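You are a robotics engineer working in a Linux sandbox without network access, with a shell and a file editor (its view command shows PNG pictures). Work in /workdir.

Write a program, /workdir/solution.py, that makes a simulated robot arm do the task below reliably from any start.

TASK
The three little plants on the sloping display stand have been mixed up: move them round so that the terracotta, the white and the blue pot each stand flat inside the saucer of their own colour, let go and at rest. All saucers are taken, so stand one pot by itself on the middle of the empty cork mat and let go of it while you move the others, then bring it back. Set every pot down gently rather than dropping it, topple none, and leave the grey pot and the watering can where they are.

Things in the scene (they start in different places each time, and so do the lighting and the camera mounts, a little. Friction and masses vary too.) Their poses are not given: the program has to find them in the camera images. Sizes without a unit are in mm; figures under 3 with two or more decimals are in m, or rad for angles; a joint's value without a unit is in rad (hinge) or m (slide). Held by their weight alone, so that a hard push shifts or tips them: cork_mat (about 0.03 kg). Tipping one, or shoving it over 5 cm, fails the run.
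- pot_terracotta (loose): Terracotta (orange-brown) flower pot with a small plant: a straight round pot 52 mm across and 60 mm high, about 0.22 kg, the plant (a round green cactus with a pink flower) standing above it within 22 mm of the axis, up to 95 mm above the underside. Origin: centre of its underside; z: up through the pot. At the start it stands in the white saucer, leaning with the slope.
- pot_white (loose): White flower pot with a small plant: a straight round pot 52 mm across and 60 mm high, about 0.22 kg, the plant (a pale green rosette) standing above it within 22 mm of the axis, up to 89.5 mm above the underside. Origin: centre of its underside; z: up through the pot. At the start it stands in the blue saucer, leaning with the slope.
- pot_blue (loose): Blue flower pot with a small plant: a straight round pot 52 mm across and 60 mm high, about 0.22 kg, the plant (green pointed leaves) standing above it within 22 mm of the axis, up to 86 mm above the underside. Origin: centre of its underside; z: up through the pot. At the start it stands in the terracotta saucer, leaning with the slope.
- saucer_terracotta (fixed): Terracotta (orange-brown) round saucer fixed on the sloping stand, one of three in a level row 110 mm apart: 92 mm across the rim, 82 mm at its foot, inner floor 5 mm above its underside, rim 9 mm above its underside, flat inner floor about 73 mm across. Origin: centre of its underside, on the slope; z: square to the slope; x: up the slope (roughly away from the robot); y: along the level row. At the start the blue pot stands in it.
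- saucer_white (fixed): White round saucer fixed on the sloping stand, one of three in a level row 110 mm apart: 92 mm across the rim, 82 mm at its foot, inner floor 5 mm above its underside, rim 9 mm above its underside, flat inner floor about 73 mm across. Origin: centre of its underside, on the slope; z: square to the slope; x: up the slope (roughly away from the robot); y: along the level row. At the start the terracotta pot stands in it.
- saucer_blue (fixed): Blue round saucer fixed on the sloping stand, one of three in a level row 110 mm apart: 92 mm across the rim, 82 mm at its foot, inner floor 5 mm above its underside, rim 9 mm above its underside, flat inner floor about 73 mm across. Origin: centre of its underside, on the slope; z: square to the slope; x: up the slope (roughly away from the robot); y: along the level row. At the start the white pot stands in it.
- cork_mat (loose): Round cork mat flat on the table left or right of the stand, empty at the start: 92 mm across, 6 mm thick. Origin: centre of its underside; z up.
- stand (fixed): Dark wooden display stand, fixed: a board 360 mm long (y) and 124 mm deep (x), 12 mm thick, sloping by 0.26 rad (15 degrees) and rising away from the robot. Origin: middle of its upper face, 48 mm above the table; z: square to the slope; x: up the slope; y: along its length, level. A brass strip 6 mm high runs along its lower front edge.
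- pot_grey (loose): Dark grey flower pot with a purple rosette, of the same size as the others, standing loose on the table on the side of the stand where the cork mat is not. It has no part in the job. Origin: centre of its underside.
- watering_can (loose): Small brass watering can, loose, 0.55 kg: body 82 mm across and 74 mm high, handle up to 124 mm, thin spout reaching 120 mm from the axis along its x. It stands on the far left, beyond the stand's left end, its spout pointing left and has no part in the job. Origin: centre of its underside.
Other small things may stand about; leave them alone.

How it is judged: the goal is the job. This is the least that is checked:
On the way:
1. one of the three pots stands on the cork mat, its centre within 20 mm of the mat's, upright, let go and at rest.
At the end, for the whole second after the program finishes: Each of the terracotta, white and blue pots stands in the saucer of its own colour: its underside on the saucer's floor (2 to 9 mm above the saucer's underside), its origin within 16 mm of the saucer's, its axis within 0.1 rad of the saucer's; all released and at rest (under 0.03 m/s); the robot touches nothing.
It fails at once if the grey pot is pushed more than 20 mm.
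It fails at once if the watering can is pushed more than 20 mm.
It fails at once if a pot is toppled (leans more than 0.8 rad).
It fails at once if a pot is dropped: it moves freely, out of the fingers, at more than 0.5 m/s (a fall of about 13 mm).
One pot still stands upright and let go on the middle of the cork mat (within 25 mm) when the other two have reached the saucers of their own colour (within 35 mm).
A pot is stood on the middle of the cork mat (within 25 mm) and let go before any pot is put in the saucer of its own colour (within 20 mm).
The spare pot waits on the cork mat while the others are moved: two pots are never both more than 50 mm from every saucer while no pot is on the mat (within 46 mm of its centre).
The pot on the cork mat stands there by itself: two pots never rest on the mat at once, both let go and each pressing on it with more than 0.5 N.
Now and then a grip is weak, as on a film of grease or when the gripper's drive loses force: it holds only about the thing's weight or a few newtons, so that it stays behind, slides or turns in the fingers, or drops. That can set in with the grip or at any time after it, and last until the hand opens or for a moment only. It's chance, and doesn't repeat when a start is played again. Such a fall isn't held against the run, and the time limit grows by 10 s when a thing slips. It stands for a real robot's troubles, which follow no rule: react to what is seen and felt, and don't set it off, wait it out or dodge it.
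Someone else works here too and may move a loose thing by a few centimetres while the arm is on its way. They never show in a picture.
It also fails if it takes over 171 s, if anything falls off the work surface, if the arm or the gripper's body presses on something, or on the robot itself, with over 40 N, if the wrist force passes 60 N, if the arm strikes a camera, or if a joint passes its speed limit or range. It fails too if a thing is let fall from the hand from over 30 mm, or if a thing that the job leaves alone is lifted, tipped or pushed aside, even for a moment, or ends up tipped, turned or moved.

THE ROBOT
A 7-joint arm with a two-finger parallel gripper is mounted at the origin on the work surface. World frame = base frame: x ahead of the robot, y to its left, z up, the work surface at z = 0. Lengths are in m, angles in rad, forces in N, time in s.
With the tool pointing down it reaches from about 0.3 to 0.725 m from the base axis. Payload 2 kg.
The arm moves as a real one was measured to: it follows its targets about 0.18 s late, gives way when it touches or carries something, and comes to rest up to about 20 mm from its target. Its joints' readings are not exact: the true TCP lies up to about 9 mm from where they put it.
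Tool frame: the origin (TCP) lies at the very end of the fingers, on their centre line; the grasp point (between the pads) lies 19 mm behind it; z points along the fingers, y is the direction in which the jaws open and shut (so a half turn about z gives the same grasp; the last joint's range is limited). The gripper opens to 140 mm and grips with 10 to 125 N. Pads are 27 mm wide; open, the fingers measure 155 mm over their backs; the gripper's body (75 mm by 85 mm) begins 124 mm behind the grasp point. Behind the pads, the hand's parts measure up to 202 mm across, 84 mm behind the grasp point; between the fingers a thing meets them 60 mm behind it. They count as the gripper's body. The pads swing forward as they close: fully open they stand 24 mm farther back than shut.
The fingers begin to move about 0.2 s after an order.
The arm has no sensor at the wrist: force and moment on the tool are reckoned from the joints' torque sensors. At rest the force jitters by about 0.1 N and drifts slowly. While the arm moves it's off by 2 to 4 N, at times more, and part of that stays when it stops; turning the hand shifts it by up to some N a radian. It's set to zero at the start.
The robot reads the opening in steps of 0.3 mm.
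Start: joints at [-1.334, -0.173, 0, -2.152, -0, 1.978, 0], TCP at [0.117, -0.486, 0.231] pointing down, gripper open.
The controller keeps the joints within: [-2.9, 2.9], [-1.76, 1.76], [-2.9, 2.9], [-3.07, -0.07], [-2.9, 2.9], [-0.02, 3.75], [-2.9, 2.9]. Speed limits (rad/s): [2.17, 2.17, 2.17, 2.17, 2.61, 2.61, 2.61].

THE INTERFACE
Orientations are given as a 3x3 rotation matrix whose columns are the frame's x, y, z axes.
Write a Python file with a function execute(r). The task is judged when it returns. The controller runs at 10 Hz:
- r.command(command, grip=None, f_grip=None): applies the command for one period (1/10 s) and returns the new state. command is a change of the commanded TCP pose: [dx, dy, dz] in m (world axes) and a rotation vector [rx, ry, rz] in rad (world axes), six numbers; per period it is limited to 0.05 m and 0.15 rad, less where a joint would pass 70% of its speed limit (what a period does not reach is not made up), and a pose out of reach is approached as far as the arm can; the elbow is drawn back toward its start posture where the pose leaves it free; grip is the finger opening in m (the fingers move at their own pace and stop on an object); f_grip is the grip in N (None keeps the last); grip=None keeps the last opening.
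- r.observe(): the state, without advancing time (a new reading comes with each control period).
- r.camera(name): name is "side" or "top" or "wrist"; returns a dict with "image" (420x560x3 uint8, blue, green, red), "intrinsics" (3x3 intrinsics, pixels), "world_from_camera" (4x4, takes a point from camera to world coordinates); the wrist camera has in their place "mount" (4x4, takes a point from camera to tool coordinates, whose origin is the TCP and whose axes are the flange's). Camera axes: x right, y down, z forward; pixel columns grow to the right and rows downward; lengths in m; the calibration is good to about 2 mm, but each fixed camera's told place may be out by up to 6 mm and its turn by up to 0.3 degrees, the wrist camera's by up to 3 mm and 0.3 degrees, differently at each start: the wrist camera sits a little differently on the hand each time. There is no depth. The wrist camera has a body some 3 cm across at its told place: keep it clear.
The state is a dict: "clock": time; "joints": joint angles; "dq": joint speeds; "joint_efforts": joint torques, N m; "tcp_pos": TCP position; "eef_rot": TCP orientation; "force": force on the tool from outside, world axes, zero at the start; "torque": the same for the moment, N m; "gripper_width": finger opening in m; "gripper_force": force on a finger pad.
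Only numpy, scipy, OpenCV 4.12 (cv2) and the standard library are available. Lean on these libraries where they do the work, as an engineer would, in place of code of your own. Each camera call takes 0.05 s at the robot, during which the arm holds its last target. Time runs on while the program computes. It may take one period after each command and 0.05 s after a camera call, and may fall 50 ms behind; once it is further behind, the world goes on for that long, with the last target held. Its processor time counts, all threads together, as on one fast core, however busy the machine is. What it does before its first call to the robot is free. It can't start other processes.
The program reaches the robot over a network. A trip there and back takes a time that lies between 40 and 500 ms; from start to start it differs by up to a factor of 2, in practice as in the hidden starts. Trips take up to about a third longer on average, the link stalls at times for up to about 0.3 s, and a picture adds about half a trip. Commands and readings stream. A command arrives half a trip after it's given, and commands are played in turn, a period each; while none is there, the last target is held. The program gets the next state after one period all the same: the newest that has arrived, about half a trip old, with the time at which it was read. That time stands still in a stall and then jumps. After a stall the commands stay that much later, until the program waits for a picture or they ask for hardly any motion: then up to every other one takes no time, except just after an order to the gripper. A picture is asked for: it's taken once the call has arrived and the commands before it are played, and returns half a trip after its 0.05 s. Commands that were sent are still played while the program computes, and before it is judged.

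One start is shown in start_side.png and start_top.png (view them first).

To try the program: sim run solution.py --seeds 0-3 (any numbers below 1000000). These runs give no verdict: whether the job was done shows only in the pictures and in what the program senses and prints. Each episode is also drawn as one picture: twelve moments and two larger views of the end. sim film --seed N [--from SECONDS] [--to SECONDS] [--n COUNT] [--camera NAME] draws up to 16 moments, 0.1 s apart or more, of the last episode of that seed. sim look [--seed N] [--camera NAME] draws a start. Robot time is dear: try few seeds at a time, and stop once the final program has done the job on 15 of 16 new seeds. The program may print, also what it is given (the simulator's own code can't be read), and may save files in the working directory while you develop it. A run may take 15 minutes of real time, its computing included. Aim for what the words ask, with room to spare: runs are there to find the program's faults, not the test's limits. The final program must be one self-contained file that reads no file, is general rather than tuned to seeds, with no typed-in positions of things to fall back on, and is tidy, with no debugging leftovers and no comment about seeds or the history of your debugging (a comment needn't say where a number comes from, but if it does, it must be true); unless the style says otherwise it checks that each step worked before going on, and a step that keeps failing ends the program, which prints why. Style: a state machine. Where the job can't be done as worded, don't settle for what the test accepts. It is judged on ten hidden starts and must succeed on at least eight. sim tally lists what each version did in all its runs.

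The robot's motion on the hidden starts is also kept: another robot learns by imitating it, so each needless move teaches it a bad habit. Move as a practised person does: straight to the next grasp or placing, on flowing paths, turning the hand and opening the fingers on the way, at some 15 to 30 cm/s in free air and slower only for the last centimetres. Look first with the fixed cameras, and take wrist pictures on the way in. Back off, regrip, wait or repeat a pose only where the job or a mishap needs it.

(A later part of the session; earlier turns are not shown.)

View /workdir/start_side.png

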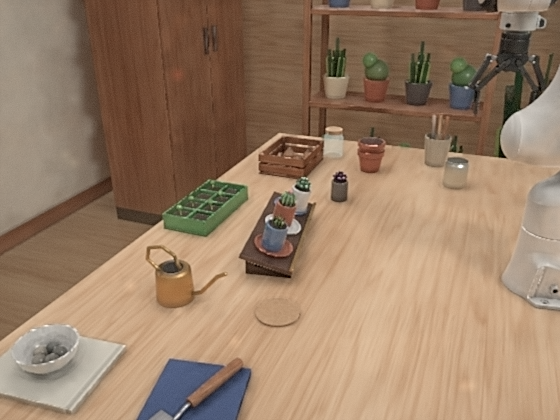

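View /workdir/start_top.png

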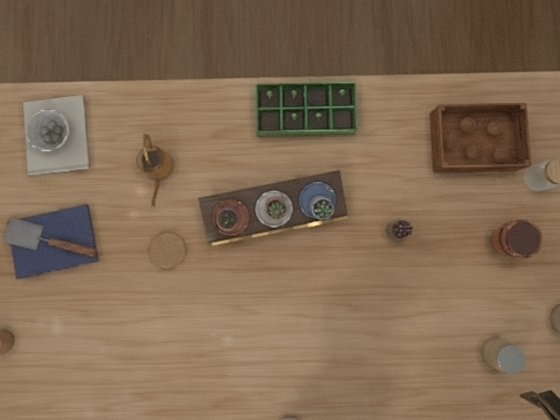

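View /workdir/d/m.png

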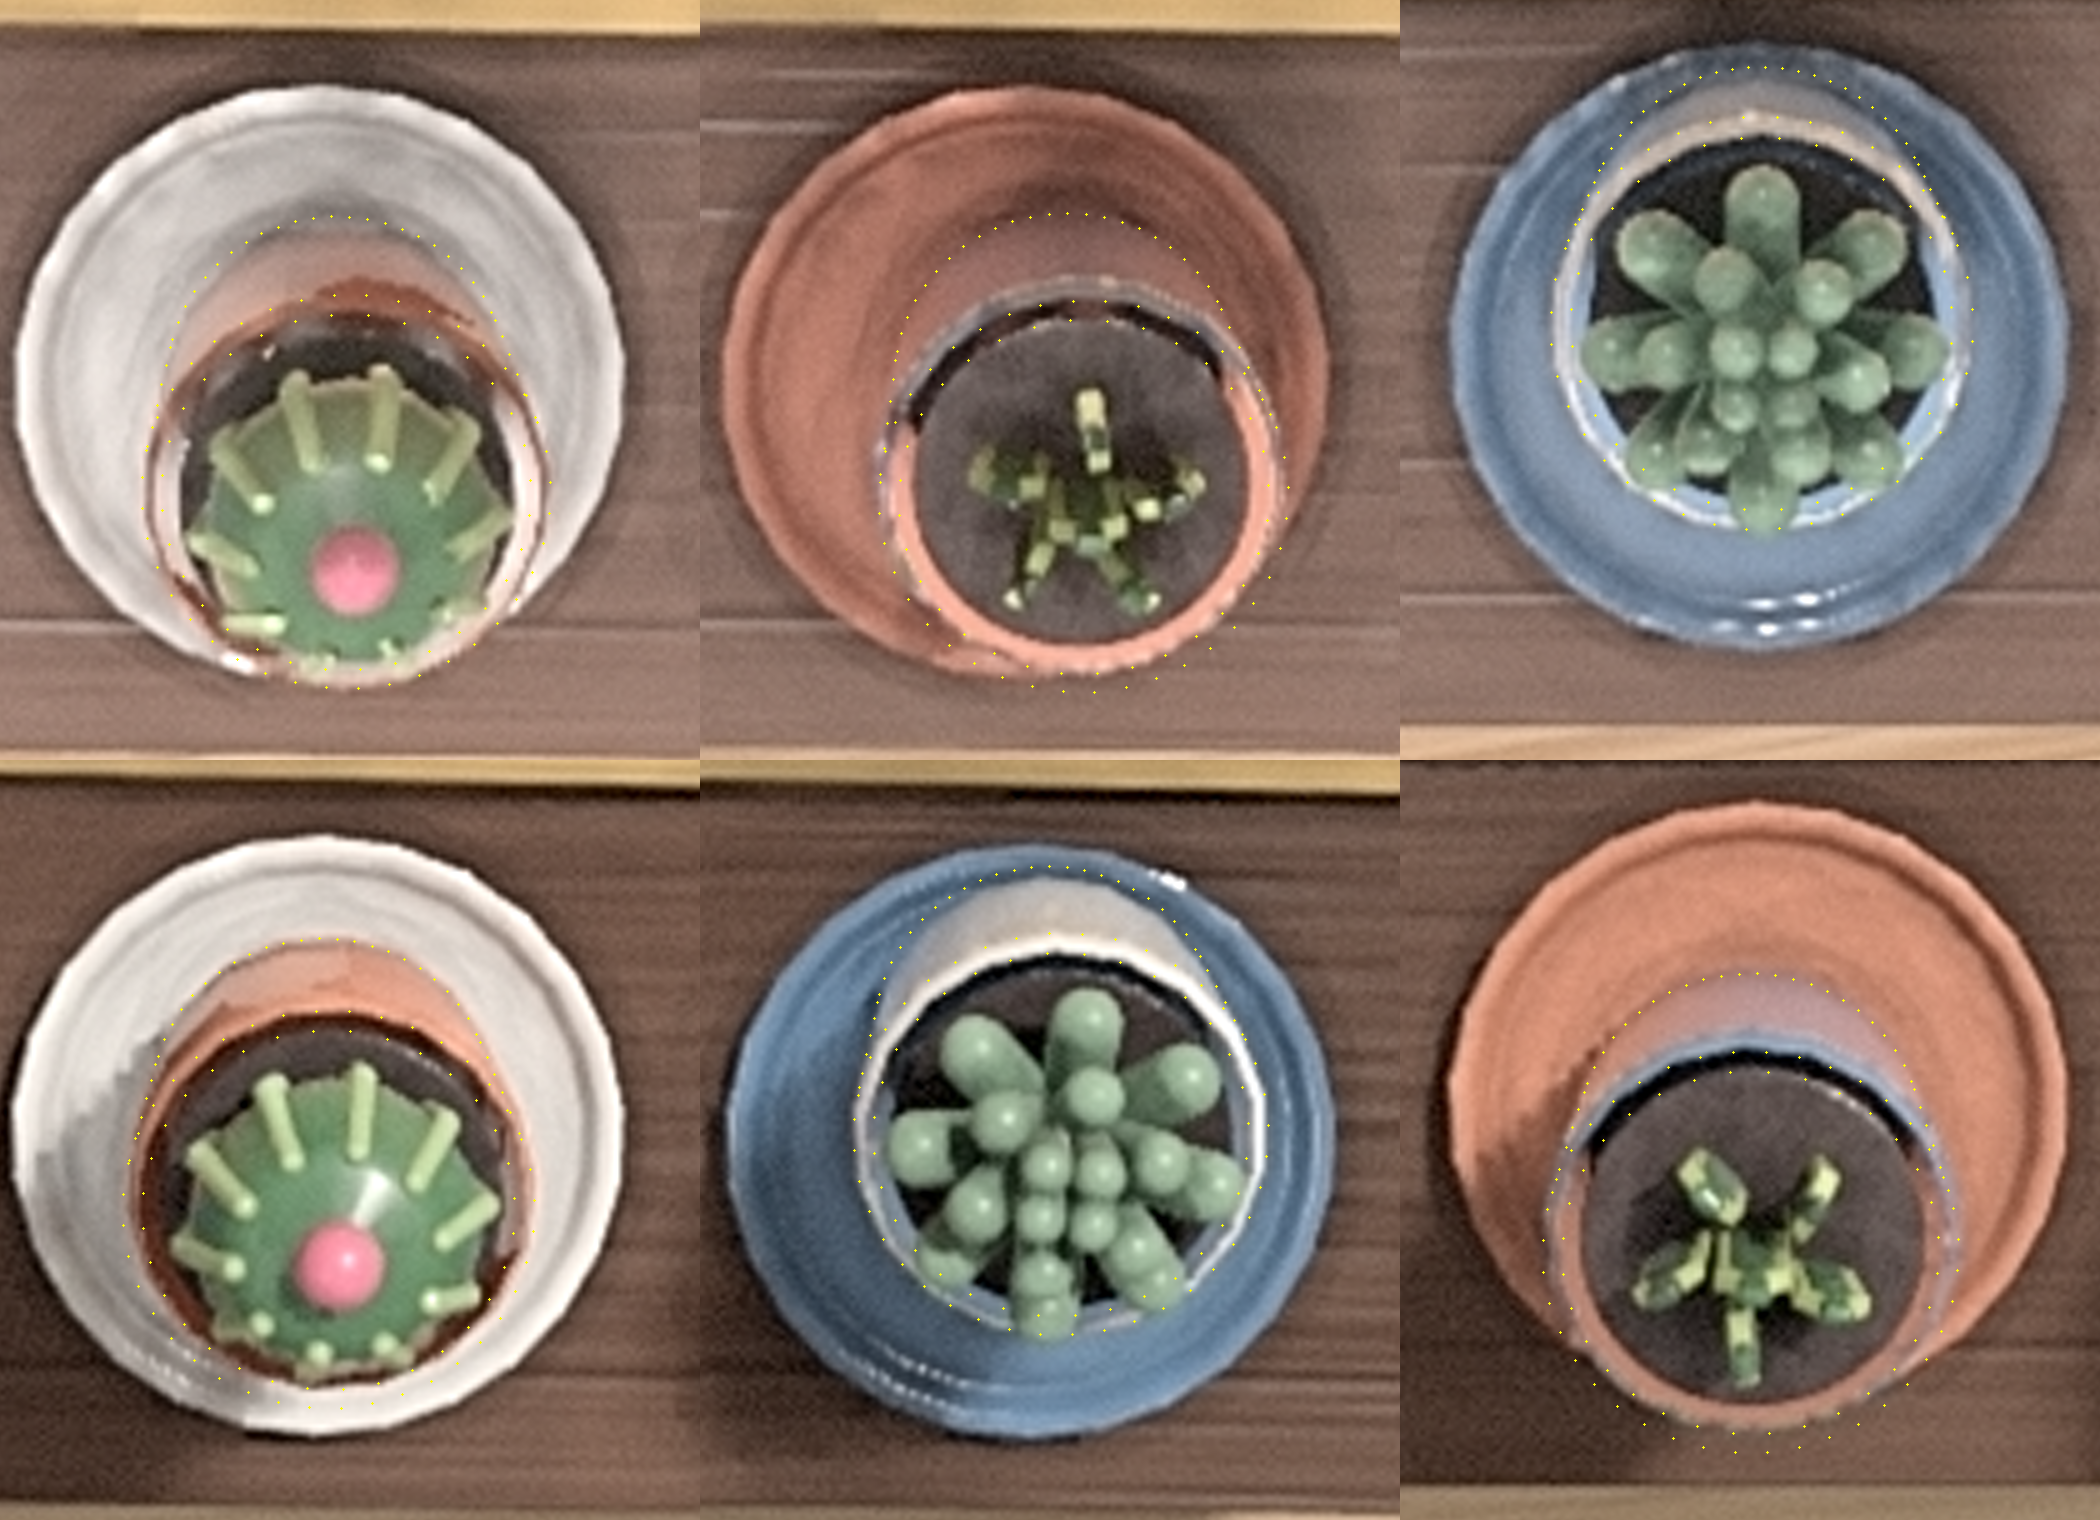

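```bash
cd /workdir; cat >> vision.py <<'E'


def find_held_pot(view, guess):
    """The pot between the fingers, which may have slid along them or turned about the jaws' axis."""
    outline = pot_outline(guess.offset(view.camera))
    rim, across = guess.moved(z=POT_HEIGHT), guess.R[:, 1]
    poses = [Pose(rim.p, turn(tilt * across) @ rim.R).moved(z=-POT_HEIGHT) for tilt in span(0.3, 0.1)]
    sight = (rim.p - view.camera.p) / np.linalg.norm(rim.p - view.camera.p)
    shifts = grid(span(0.012, 0.0015), span(0.003, 0.0015), np.arange(-0.004, 0.03, 0.004))
    rough = view.search(outline, poses, shifts @ [guess.R[:, 0], across, sight])
    swing = np.r_[-0.03 * POT_HEIGHT * guess.R[:, 0], 0.03 * across]
    return view.polish(outline, rough, shifts_along(guess.R[:, 0], across, 2 * sight) + [swing])


def saucer_colours(view, stand):
    """The colours of the three saucers, from right to left."""
    ring = arc(SAUCER_RADIUS - 0.007, SAUCER_RIM, 32, half=2.0)[:, 0]
    rings = np.array([stand.moved(y=k * SAUCER_PITCH).apply(ring) for k in (-1, 0, 1)])
    blue, _, red = np.median(view.sample(view.log, rings), axis=1).T
    return dict(zip(("blue", "white", "terracotta"), np.argsort(red - blue) - 1))


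def find_mat_beside(view, stand):
    """Search the table beyond both ends of the stand."""
    outline = arc(MAT_RADIUS, 0.0, 32)
    shifts = grid(span(0.18, 0.003) - 0.08, np.r_[-0.45:-0.2:0.003, 0.2:0.45:0.003], [0])
    level = Pose(np.r_[stand.p[:2], MAT_HEIGHT], turn(yaw_of(stand) * Z))
    return find_mat(view, view.search(outline, [level], shifts), 0.004, 0.001)
E
cat > ctl.py <<'E'


# ------------------------------------------------------------------ motion

PERIOD = 0.1
LAG = 5                 # periods from a command to the reading that shows it
TRIM_GAIN = 0.25


class Arm:
    """Streams a path made of overlapping minimum-jerk legs, and trims away the arm's offset."""

    def __init__(self, r):
        self.r = r
        self.state = r.observe()
        self.goal = self.target = self.sent = self.pose
        self.legs = []
        self.trim = np.zeros(6)
        self.history = [(self.target, self.trim)] * LAG
        self.grip = None

    @property
    def pose(self):
        return Pose(np.array(self.state["tcp_pos"]), np.array(self.state["eef_rot"]))

    @property
    def opening(self):
        return self.state["gripper_width"]

    @property
    def time_left(self):
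        return max([leg[1] - leg[0] for leg in self.legs], default=0.0)

    def add_leg(self, goal, duration, delay=0.0):
        self.legs.append([-delay, duration, goal.p - self.goal.p, turn_between(self.goal.R, goal.R)])
        self.goal = goal

    def halt(self):
        self.goal, self.legs = self.target, []

    def tick(self):
        p, R = self.goal.p, self.goal.R
        for leg in reversed(self.legs):
            leg[0] += PERIOD
            u = np.clip(leg[0] / leg[1], 0, 1)
            left = 1 - u ** 3 * (10 - 15 * u + 6 * u * u)
            p, R = p - left * leg[2], turn(-left * leg[3]) @ R
        self.legs = [leg for leg in self.legs if leg[0] < leg[1] - 1e-6]
        self.target = Pose(p, R)
        command = Pose(p + self.trim[:3], turn(self.trim[3:]) @ R)
        change = np.r_[command.p - self.sent.p, turn_between(self.sent.R, command.R)]
        self.state = self.r.command(change, grip=self.grip, f_grip=None if self.grip is None else GRIP_FORCE)
        self.sent, self.grip = command, None
        self.history = self.history[1:] + [(self.target, self.trim)]

    def steer(self, axis):
        """Trim the offset across the axis of a slow straight move, and that of the hand's turn."""
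        target, trim = self.history[0]
        step = trim + np.r_[target.p - self.pose.p, turn_between(self.pose.R, target.R)] - self.trim
        step[:3] -= axis * (axis @ step[:3])
        self.trim = np.clip(self.trim + TRIM_GAIN * step, -TRIM_LIMIT, TRIM_LIMIT)

    def look(self):
        shot = self.r.camera("wrist")
        self.state = self.r.observe()
        self.history = [(self.target, self.trim)] * LAG
        view = View(shot, self.pose)
        view.hide_fingers(self.opening)
        return view


TRIM_LIMIT = np.array([0.02] * 3 + [0.04] * 3)
GRIP_FORCE = 50
OPEN = 0.082
GRIP_HEIGHT = 0.028
HAND_ON_POT = Pose(GRIP_HEIGHT * Z, np.diag([1.0, -1.0, -1.0]))


def duration_for(distance, peak=0.30):
    return max(1.875 * distance / peak, 0.55 + 4 * distance)


def execute(r):
    np.set_printoptions(precision=1, suppress=True)
    arm = Arm(r)
    view = View(r.camera("top"))
    stand, q = find_stand(view)
    slots = saucer_colours(view, stand)
    mat, qm = find_mat_beside(view, stand)
    print(stand.p * 1e3, q, slots, mat.p * 1e3, qm)
    start = {"terracotta": "white", "white": "blue", "blue": "terracotta"}
    spare = max(start, key=lambda c: slots[start[c]] * np.sign(mat.p[1]))
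    second = start[spare]; third = start[second]
    moves = [(start[spare], "mat"), (start[second], second), (start[third], third), ("mat", spare)]
    seat = lambda n: mat if n == "mat" else stand.moved(0, slots[n] * SAUCER_PITCH, SAUCER_FLOOR)
    def run():
        while arm.legs: arm.tick()
    first = True
    for a, b in moves:
        hover = (seat(a).moved(z=0.095)) @ HAND_ON_POT
        arm.add_leg(hover, duration_for(np.linalg.norm(hover.p - arm.goal.p)), max(0, arm.time_left - 0.3))
        if first: arm.grip = OPEN
        run()
        view = arm.look()
        if a != "mat":
            old = stand
            stand, q = refit_stand(view, stand, 0.018 if first else 0.005)
            if first: mat = Pose(mat.p + stand.p - old.p, mat.R)
            print('stand', (stand.p - old.p) * 1e3, round(q, 2))
        first = False
        pot, q = find_pot(view, seat(a), 0.05 if a == "mat" else 0.025)
        print(round(arm.state['clock'],1), 'pot', a, seat(a).offset(pot) * 1e3, round(q, 2))
        grasp = pot @ HAND_ON_POT
        arm.add_leg(pot.moved(z=0.095) @ HAND_ON_POT, 0.6)
        arm.add_leg(grasp, 1.3)
        while arm.legs: arm.steer(pot.axis); arm.tick()
        arm.tick()
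        arm.grip = 0.0
        for i in range(20):
            arm.tick()
            if arm.state['gripper_force'] > 20: break
        print('  grasp err', pot.offset(arm.pose) * 1e3, arm.opening, arm.state['gripper_force'], i)
        held = arm.pose.inverse() @ pot
        held = Pose(held.p * [1, 0, 1], held.R)
        near = a != "mat" and b != "mat" and abs(slots[a] - slots[b]) == 1
        lift = 0.045 if near else 0.12
        arm.add_leg(grasp.moved(z=-lift), duration_for(lift))
        dst = seat(b)
        h = 0.045 if b != "mat" else 0.11
        over = dst.moved(z=lift + (0.04 if b == "mat" else 0)) @ HAND_ON_POT
        arm.add_leg(over, duration_for(np.linalg.norm(over.p - arm.goal.p)), arm.time_left * 0.55)
        if not near: arm.add_leg(dst.moved(z=h) @ HAND_ON_POT, 0.9, arm.time_left - 0.5)
        run()
        view = arm.look()
        inhand, q = find_held_pot(view, arm.pose @ held)
        print(round(arm.state['clock'],1), 'held', (arm.pose @ held).offset(inhand) * 1e3, turn_between(held.R, (arm.pose.inverse() @ inhand).R)*100, round(q, 2), arm.opening, arm.state['gripper_force'])
        if arm.opening < 0.048:
            print('LOST'); r.camera('top'); r.camera('side'); return
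        view.hide_pot(inhand)
        if b == "mat":
            old = mat
            mat, q = find_mat(view, mat, 0.06, 0.0015)
            print('mat', (mat.p - old.p) * 1e3, round(q, 2))
        else:
            s2, q = refit_stand(view, stand, 0.005)
            print('stand', (s2.p - stand.p) * 1e3, round(q, 2))
        dst = seat(b)
        down = dst @ held.inverse()
        arm.add_leg(dst.moved(z=h) @ held.inverse(), 0.6)
        arm.add_leg(dst.moved(z=0.014) @ held.inverse(), duration_for(h) + 0.1)
        F = []
        while True:
            if arm.time_left < 0.4: arm.goal = Pose(arm.goal.p - 0.0015 * dst.axis, arm.goal.R)
            arm.steer(dst.axis); arm.tick()
            F.append(arm.state['force'] @ dst.axis)
            z = dst.offset(arm.pose @ held)[2]
            if len(F) > 8 and z < 0.012 and F[-1] - np.median(F[-9:-2]) > 5: break
            if dst.offset(arm.target @ held)[2] < -0.022: break
        print('  contact', dst.offset(arm.pose @ held) * 1e3, dst.offset(arm.target @ held) * 1e3, np.array(F[-12:]))
        arm.halt()
        arm.add_leg(Pose(arm.goal.p + dst.axis * (dst.axis @ (arm.pose.p - arm.goal.p)), arm.goal.R), 0.3)
        arm.tick()
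        arm.grip = OPEN
        for i in range(20):
            arm.tick()
            if arm.opening > 0.06: break
        arm.add_leg(dst.moved(z=0.095 + (0.04 if b == "mat" else 0)) @ HAND_ON_POT, 0.9)
    arm.add_leg(stand.moved(z=0.17) @ HAND_ON_POT, 1.3, 0.5)
    run()
    view = arm.look()
    stand, q = refit_stand(view, stand, 0.005)
    for c in slots:
        pot, q = find_pot(view, seat(c), 0.025)
        print('final', c, seat(c).offset(pot) * 1e3, round(q, 2))
E
cat > rec.py <<'E'


import pickle as _pk, time as _tm
_execute = execute
class _Rec:
    def __init__(s, r): s.r = r; s.log = []
    def observe(s): return s.r.observe()
    def command(s, c, grip=None, f_grip=None):
        st = s.r.command(c, grip=grip, f_grip=f_grip); s.log.append(('cmd', np.array(c), grip, st)); return st
    def camera(s, n):
        c = s.r.camera(n); s.log.append(('cam', n, c, s.r.observe())); return c
def execute(r):
    rec = _Rec(r); rec.log.append(('start', None, None, r.observe()))
    try: _execute(rec)
    finally:
        name = '/workdir/d/r%d.pkl' % int(_tm.time() * 1000); _pk.dump(rec.log, open(name, 'wb')); print('LOG', name)
E
sed -i 's/^SOIL_RADIUS = .*/SOIL_RADIUS = 0.023/' vision.py
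cat vision.py ctl.py rec.py > dev.py; sim run dev.py --seeds 0-3
```

```text
seed 0: ran (50.92 s, 0.37 s of it while the program computed)
  peaks (forces smoothed over 0.04 s; joint_speed as a share of its limit): {'wrist_N': 13.18, 'joint_speed': 0.27}
  printed:
    [605.7 -12.5  48. ] 0.7405212942866541 {'blue': np.int64(0), 'white': np.int64(-1), 'terracotta': np.int64(1)} [542.9 321.9   6. ] 0.4828818437326353
    stand [ 4.8 -4.3  2.8] 0.59
    5.7 pot terracotta [-3.1  4.5  0. ] 0.47
      grasp err [ 1.6  1.3 27.2] 0.049896 50.832066424627556 5
    10.4 held [ 21.2   1.6 -14.8] [-0.1 29.7  0.1] 0.4 0.049896 50.81027916559833
    mat [-3.5 -4.7  0. ] 0.38
      contact [-0.   0.1 -2. ] [  0.   0. -10.] [-2.3 -2.5 -2.  -2.  -1.7 -2.2 -1.7 -0.2 -0.9  1.2  3.1  4.7]
    stand [-3.5 -3.6  2.7] 0.73
    17.1 pot white [ 0.4 -4.9  0. ] 0.41
      grasp err [-5.4  0.8 30.5] 0.049248 50.38492004860018 5
    22.0 held [ 1.   0.4 -6.8] [-0.  -1.1  0. ] 0.45 0.049248 50.38014722245862
    stand [ 2.9  3.9 -0.4] 0.66
      contact [ 0.4 -0.1 -0.7] [ -0.   -0.  -20.5] [-0.7  2.   2.8  1.2  1.7  1.7  1.7  4.3  4.5  5.1  6.2  7.3]
    stand [-1.5 -0.5  0.4] 0.71
    27.8 pot blue [-16.3   1.8   0. ] 0.5
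      grasp err [-7.8  0.6 30. ] 0.049248 50.6095295407431 7
    32.0 held [ 5.7  0.1 -3.3] [ 0.  -0.7  0. ] 0.38 0.049248 50.58195705001708
    stand [ 1.9  3.1 -1.4] 0.69
      contact [-1.7  0.5 -0.4] [-0.  -0.  -5.5] [-0.8 -0.1 -0.4 -1.  -2.1 -1.7 -1.6 -0.9 -1.7 -2.2 -2.   9.1]
    38.2 pot mat [ 1.7 -1.3  0. ] 0.44
      grasp err [ 4.3  1.5 29.5] 0.049572000000000005 50.464864018235716 5
    43.8 held [ 12.7   1.1 -14.2] [-0.  19.5  0.2] 0.5 0.049572000000000005 50.32785414571748
    stand [ 3.2  3.2 -2.8] 0.61
      contact [ 0.6  1.2 -2.5] [ -0.  -0. -19.] [-1.3 -1.1 -0.7 -0.6 -0.2 -0.3 -2.1  2.8  2.9  3.6  4.6  5.3]
    final blue [-16.9  -2.4  -0. ] 0.56
    final white [-14.3  -5.1   0. ] 0.41
    final terracotta [-4.3 -2.9 -0. ] 0.32
    LOG /workdir/d/r1799220034526.pkl
seed 1: ran (51.17 s, 0.27 s of it while the program computed)
  peaks (forces smoothed over 0.04 s; joint_speed as a share of its limit): {'wrist_N': 11.1, 'joint_speed': 0.33}
  printed:
    [586.3  36.4  48. ] 0.6582022001528219 {'blue': np.int64(-1), 'white': np.int64(1), 'terracotta': np.int64(0)} [497.3 309.4   6. ] 0.4236372792560985
    stand [ 14.  -13.6   5.6] 0.62
    5.7 pot white [-2.8 -2.4 -0. ] 0.48
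      grasp err [ 4.   0.1 28.1] 0.049248 50.43142762210664 6
    10.7 held [ 0.8 -2.7 -8.7] [ 0.  -0.8  0. ] 0.54 0.049248 50.33623051276663
    mat [-1.6 -0.9  0. ] 0.51
      contact [ 0.4 -1.6 -1.7] [ 0.   0.  -8.5] [ 0.7 -0.6 -1.1 -1.8 -1.2 -0.3  0.5  0.9  1.3  1.2 -0.1  5.5]
    stand [-2.3 -3.8 -1.9] 0.68
    17.4 pot blue [-13.2   4.9  -0. ] 0.44
      grasp err [-2.4  0.3 28.5] 0.049248 50.82465163352026 6
    22.4 held [  6.9  -2.2 -23.1] [-0.   1.1 -0. ] 0.37 0.049248 50.82396949699614
    stand [ 1.7  4.4 -2.9] 0.58
      contact [ 0.7 -0.2 -1.6] [ -0.   -0.  -17.5] [-0.   0.1  0.2  0.9  1.1  0.5  0.1  4.1  4.2  4.9  5.8  6.8]
    stand [ 3.  -1.9  0.7] 0.64
    27.9 pot terracotta [-1.4  0.8  0. ] 0.48
      grasp err [-0.4  0.3 29.6] 0.049248 51.07954382991011 6
    31.9 held [-1.1 -2.7 -7.9] [ 0.  -1.5  0. ] 0.61 0.049248 51.06232478516176
    stand [ 0.6 -0.9 -3.7] 0.6
      contact [ 3.2 -0.7  0.2] [ -0.    0.  -14.5] [ 0.2  0.3 -0.9 -0.6 -0.6  1.2  1.2  2.3  2.5  3.8  5.2  6.7]
    38.8 pot mat [ 1.6 -6.   0. ] 0.37
      grasp err [ 3.4  0.5 32.2] 0.048924 50.00828010818623 7
    44.4 held [  0.2  -2.3 -11.2] [-0.  -1.2 -0. ] 0.51 0.048924 49.984313605859825
    stand [-1.7  4.5 -4.6] 0.53
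      contact [-0.7  0.4  2.3] [ -0.   0. -10.] [ 0.3 -0.6  0.1 -0.2 -0.1  0.3 -0.3 -0.4 -0.1  1.2  4.4  5. ]
    final blue [-14.6  -5.7   0. ] 0.44
    final white [-13.3  -3.2  -0. ] 0.41
    final terracotta [-0.2 -5.3  0. ] 0.46
    LOG /workdir/d/r1799220040081.pkl
seed 2: ran (48.03 s, 0.17 s of it while the program computed)
  peaks (forces smoothed over 0.04 s; joint_speed as a share of its limit): {'wrist_N': 11.72, 'joint_speed': 0.28}; upsets: ['cork_mat was moved 19 mm at 9.3 s']
  printed:
    [577.6 -11.1  48. ] 0.6751614571397966 {'blue': np.int64(1), 'white': np.int64(-1), 'terracotta': np.int64(0)} [503.1 319.1   6. ] 0.48040287748431015
    stand [ 2.  -3.   4.4] 0.65
    5.4 pot blue [-15.9   2.9   0. ] 0.45
      grasp err [ 0.3  1.6 27. ] 0.049572000000000005 50.75864054990234 5
    10.2 held [1.8 0.5 2.1] [ 0.  -0.1  0. ] 0.4 0.049572000000000005 50.74791028935579
    mat [12.3 -8.7  0. ] 0.48
      contact [ 1.1  0.6 -1.9] [  0.    0.  -11.5] [-2.7 -2.  -1.2 -0.4 -0.3 -0.2 -2.   2.7  2.8  3.8  4.5  5.7]
    stand [ 0.1 -2.3 -0.9] 0.65
    16.2 pot terracotta [ 0.  -0.1  0. ] 0.45
      grasp err [-5.2 -0.5 28.5] 0.049572000000000005 50.7836176949786 6
    20.1 held [10.1  0.4 -6.1] [-0.1 19.2 -0. ] 0.46 0.049572000000000005 50.771469860337675
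    stand [ 0.8  3.5 -1.3] 0.45
      contact [3.  0.1 0.1] [  0.    0.  -14.5] [-2.3 -1.1 -1.4  0.4  2.1  1.6  2.4  3.1  4.7  6.   6.6  7.5]
    stand [-1.4  0.4  0.3] 0.7
    25.5 pot white [-0.5 -4.   0. ] 0.46
      grasp err [-5.3  0.5 29.2] 0.049572000000000005 50.35028846003115 5
    29.4 held [ 16.6   0.6 -10.4] [ 0.  19.4 -0. ] 0.42 0.049572000000000005 50.331271374598145
    stand [1.1 1.3 0.9] 0.58
      contact [ 0.1 -1.4 -0.5] [-0.  -0.  -8.5] [-1.  -0.7 -1.5 -1.8 -1.7 -1.7 -1.1 -0.5  1.6  2.   3.4  4.1]
    35.1 pot mat [5.2 1.5 0. ] 0.46
      grasp err [ 3.1  3.5 30.8] 0.049248 50.323507596076524 5
    41.3 held [-1.4  1.   2.8] [0.  0.1 0. ] 0.38 0.049248 50.337584961635
    stand [ 0.  -0.  -2.7] 0.62
      contact [0.1 0.5 0.8] [ -0.  -0. -13.] [ 0.   0.6  0.3  0.5  0.2  0.2 -0.2 -1.   0.1  3.1  4.4  5.3]
    final blue [-14.1   0.3   0. ] 0.42
    final white [-14.3  -1.   -0. ] 0.42
    final terracotta [ 0.6 -1.6 -0. ] 0.41
    LOG /workdir/d/r1799220036223.pkl
seed 3: ran (46.8 s, 0.23 s of it while the program computed)
  peaks (forces smoothed over 0.04 s; joint_speed as a share of its limit): {'wrist_N': 11.37, 'joint_speed': 0.29}; upsets: ['cork_mat was moved 25 mm at 2.3 s']
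  printed:
    [557.7 -19.1  48. ] 0.6393270250108138 {'blue': np.int64(0), 'white': np.int64(1), 'terracotta': np.int64(-1)} [ 484.7 -327.7    6. ] 0.6083725945936352
    stand [ 4.  -1.9  4.9] 0.59
    4.3 pot terracotta [ 7.2 -3.   0. ] 0.43
      grasp err [ 2.  -0.5 27.8] 0.049572000000000005 50.79942901360482 5
    9.2 held [  0.1   0.1 -10.3] [ 0.  -1.3  0. ] 0.5 0.049572000000000005 50.771848329786735
    mat [-15.8  16.3   0. ] 0.44
      contact [-3.2  1.7 -1.1] [ 0.   0.  -5.5] [-2.  -3.2 -3.4 -3.1 -4.1 -4.4 -3.9 -2.4 -2.6 -2.8 -2.8  5.8]
    stand [1.1 1.7 1.7] 0.69
    15.6 pot white [-0.1 -5.6  0. ] 0.4
      grasp err [-5.3 -0.3 29.7] 0.049248 50.42316592604038 5
    20.4 held [ -0.    0.  -10.4] [ 0.  -1.5  0. ] 0.46 0.049248 50.39692353355349
    stand [-4.4  1.5  0.8] 0.49
      contact [-1.8  0.5  0.4] [ 0. -0. -4.] [-4.2 -2.5 -0.9 -1.7 -2.6 -2.3 -2.3 -2.  -1.  -1.1 -1.8  5.6]
    stand [-1.4  1.4 -1.1] 0.64
    24.7 pot blue [-16.2   4.2   0. ] 0.48
      grasp err [-7.5  1.  29. ] 0.049896 33.028799161693314 5
    28.6 held [  7.3   0.4 -15. ] [ 0.  -0.9 -0. ] 0.38 0.049248 49.96032999693398
    stand [2.1 2.7 0.3] 0.62
      contact [2.5 0.  0.4] [  0.   0. -13.] [-1.6 -0.7 -0.9 -0.7 -0.5 -1.4 -1.  -0.7  1.1  1.9  3.7  5.1]
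    35.2 pot mat [-6.   0.4  0. ] 0.47
      grasp err [ 1.2  0.4 31.4] 0.049248 50.24855000374373 5
    40.5 held [20.9 -0.4  3.3] [-0.  30.5 -0.3] 0.4 0.049248 50.20499200261838
    stand [-2.   3.2  3.8] 0.4
      contact [-1.1  0.2 -0.4] [ 0. -0. -7.] [-3.2 -2.3 -2.  -1.1 -2.4 -2.1 -0.6 -1.6 -3.  -2.4 -3.2 10. ]
    final blue [-16.6   0.7   0. ] 0.55
    final white [-15.    2.9  -0. ] 0.38
    final terracotta [-0.8 -0.5 -0. ] 0.35
    LOG /workdir/d/r1799220029083.pkl
seed 0 drawn, picture: /workdir/pics/film_7_0.png
seed 1 drawn, picture: /workdir/pics/film_7_1.png
seed 2 drawn, picture: /workdir/pics/film_7_2.png
seed 3 drawn, picture: /workdir/pics/film_7_3.png
4 run
```

View /workdir/pics/film_7_0.png

```bash
cd /workdir; cat > sheet.py <<'E'
import pickle,sys,cv2,numpy as np
I=[]
for f in sys.argv[1:]:
    for e in pickle.load(open(f,'rb')):
        if e[0]=='cam' and e[1]=='wrist':
            im=e[2]['image'][60:].copy();cv2.putText(im,'%.1f'%e[3]['clock'],(5,20),0,.7,(0,0,255),2);I.append(im)
while len(I)%4:I.append(I[0]*0)
cv2.imwrite('d/m.png',np.vstack([np.hstack(I[i:i+4]) for i in range(0,len(I),4)]))
E
python3 sheet.py d/r1799220034526.pkl d/r1799220029083.pkl
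```

View /workdir/d/m.png

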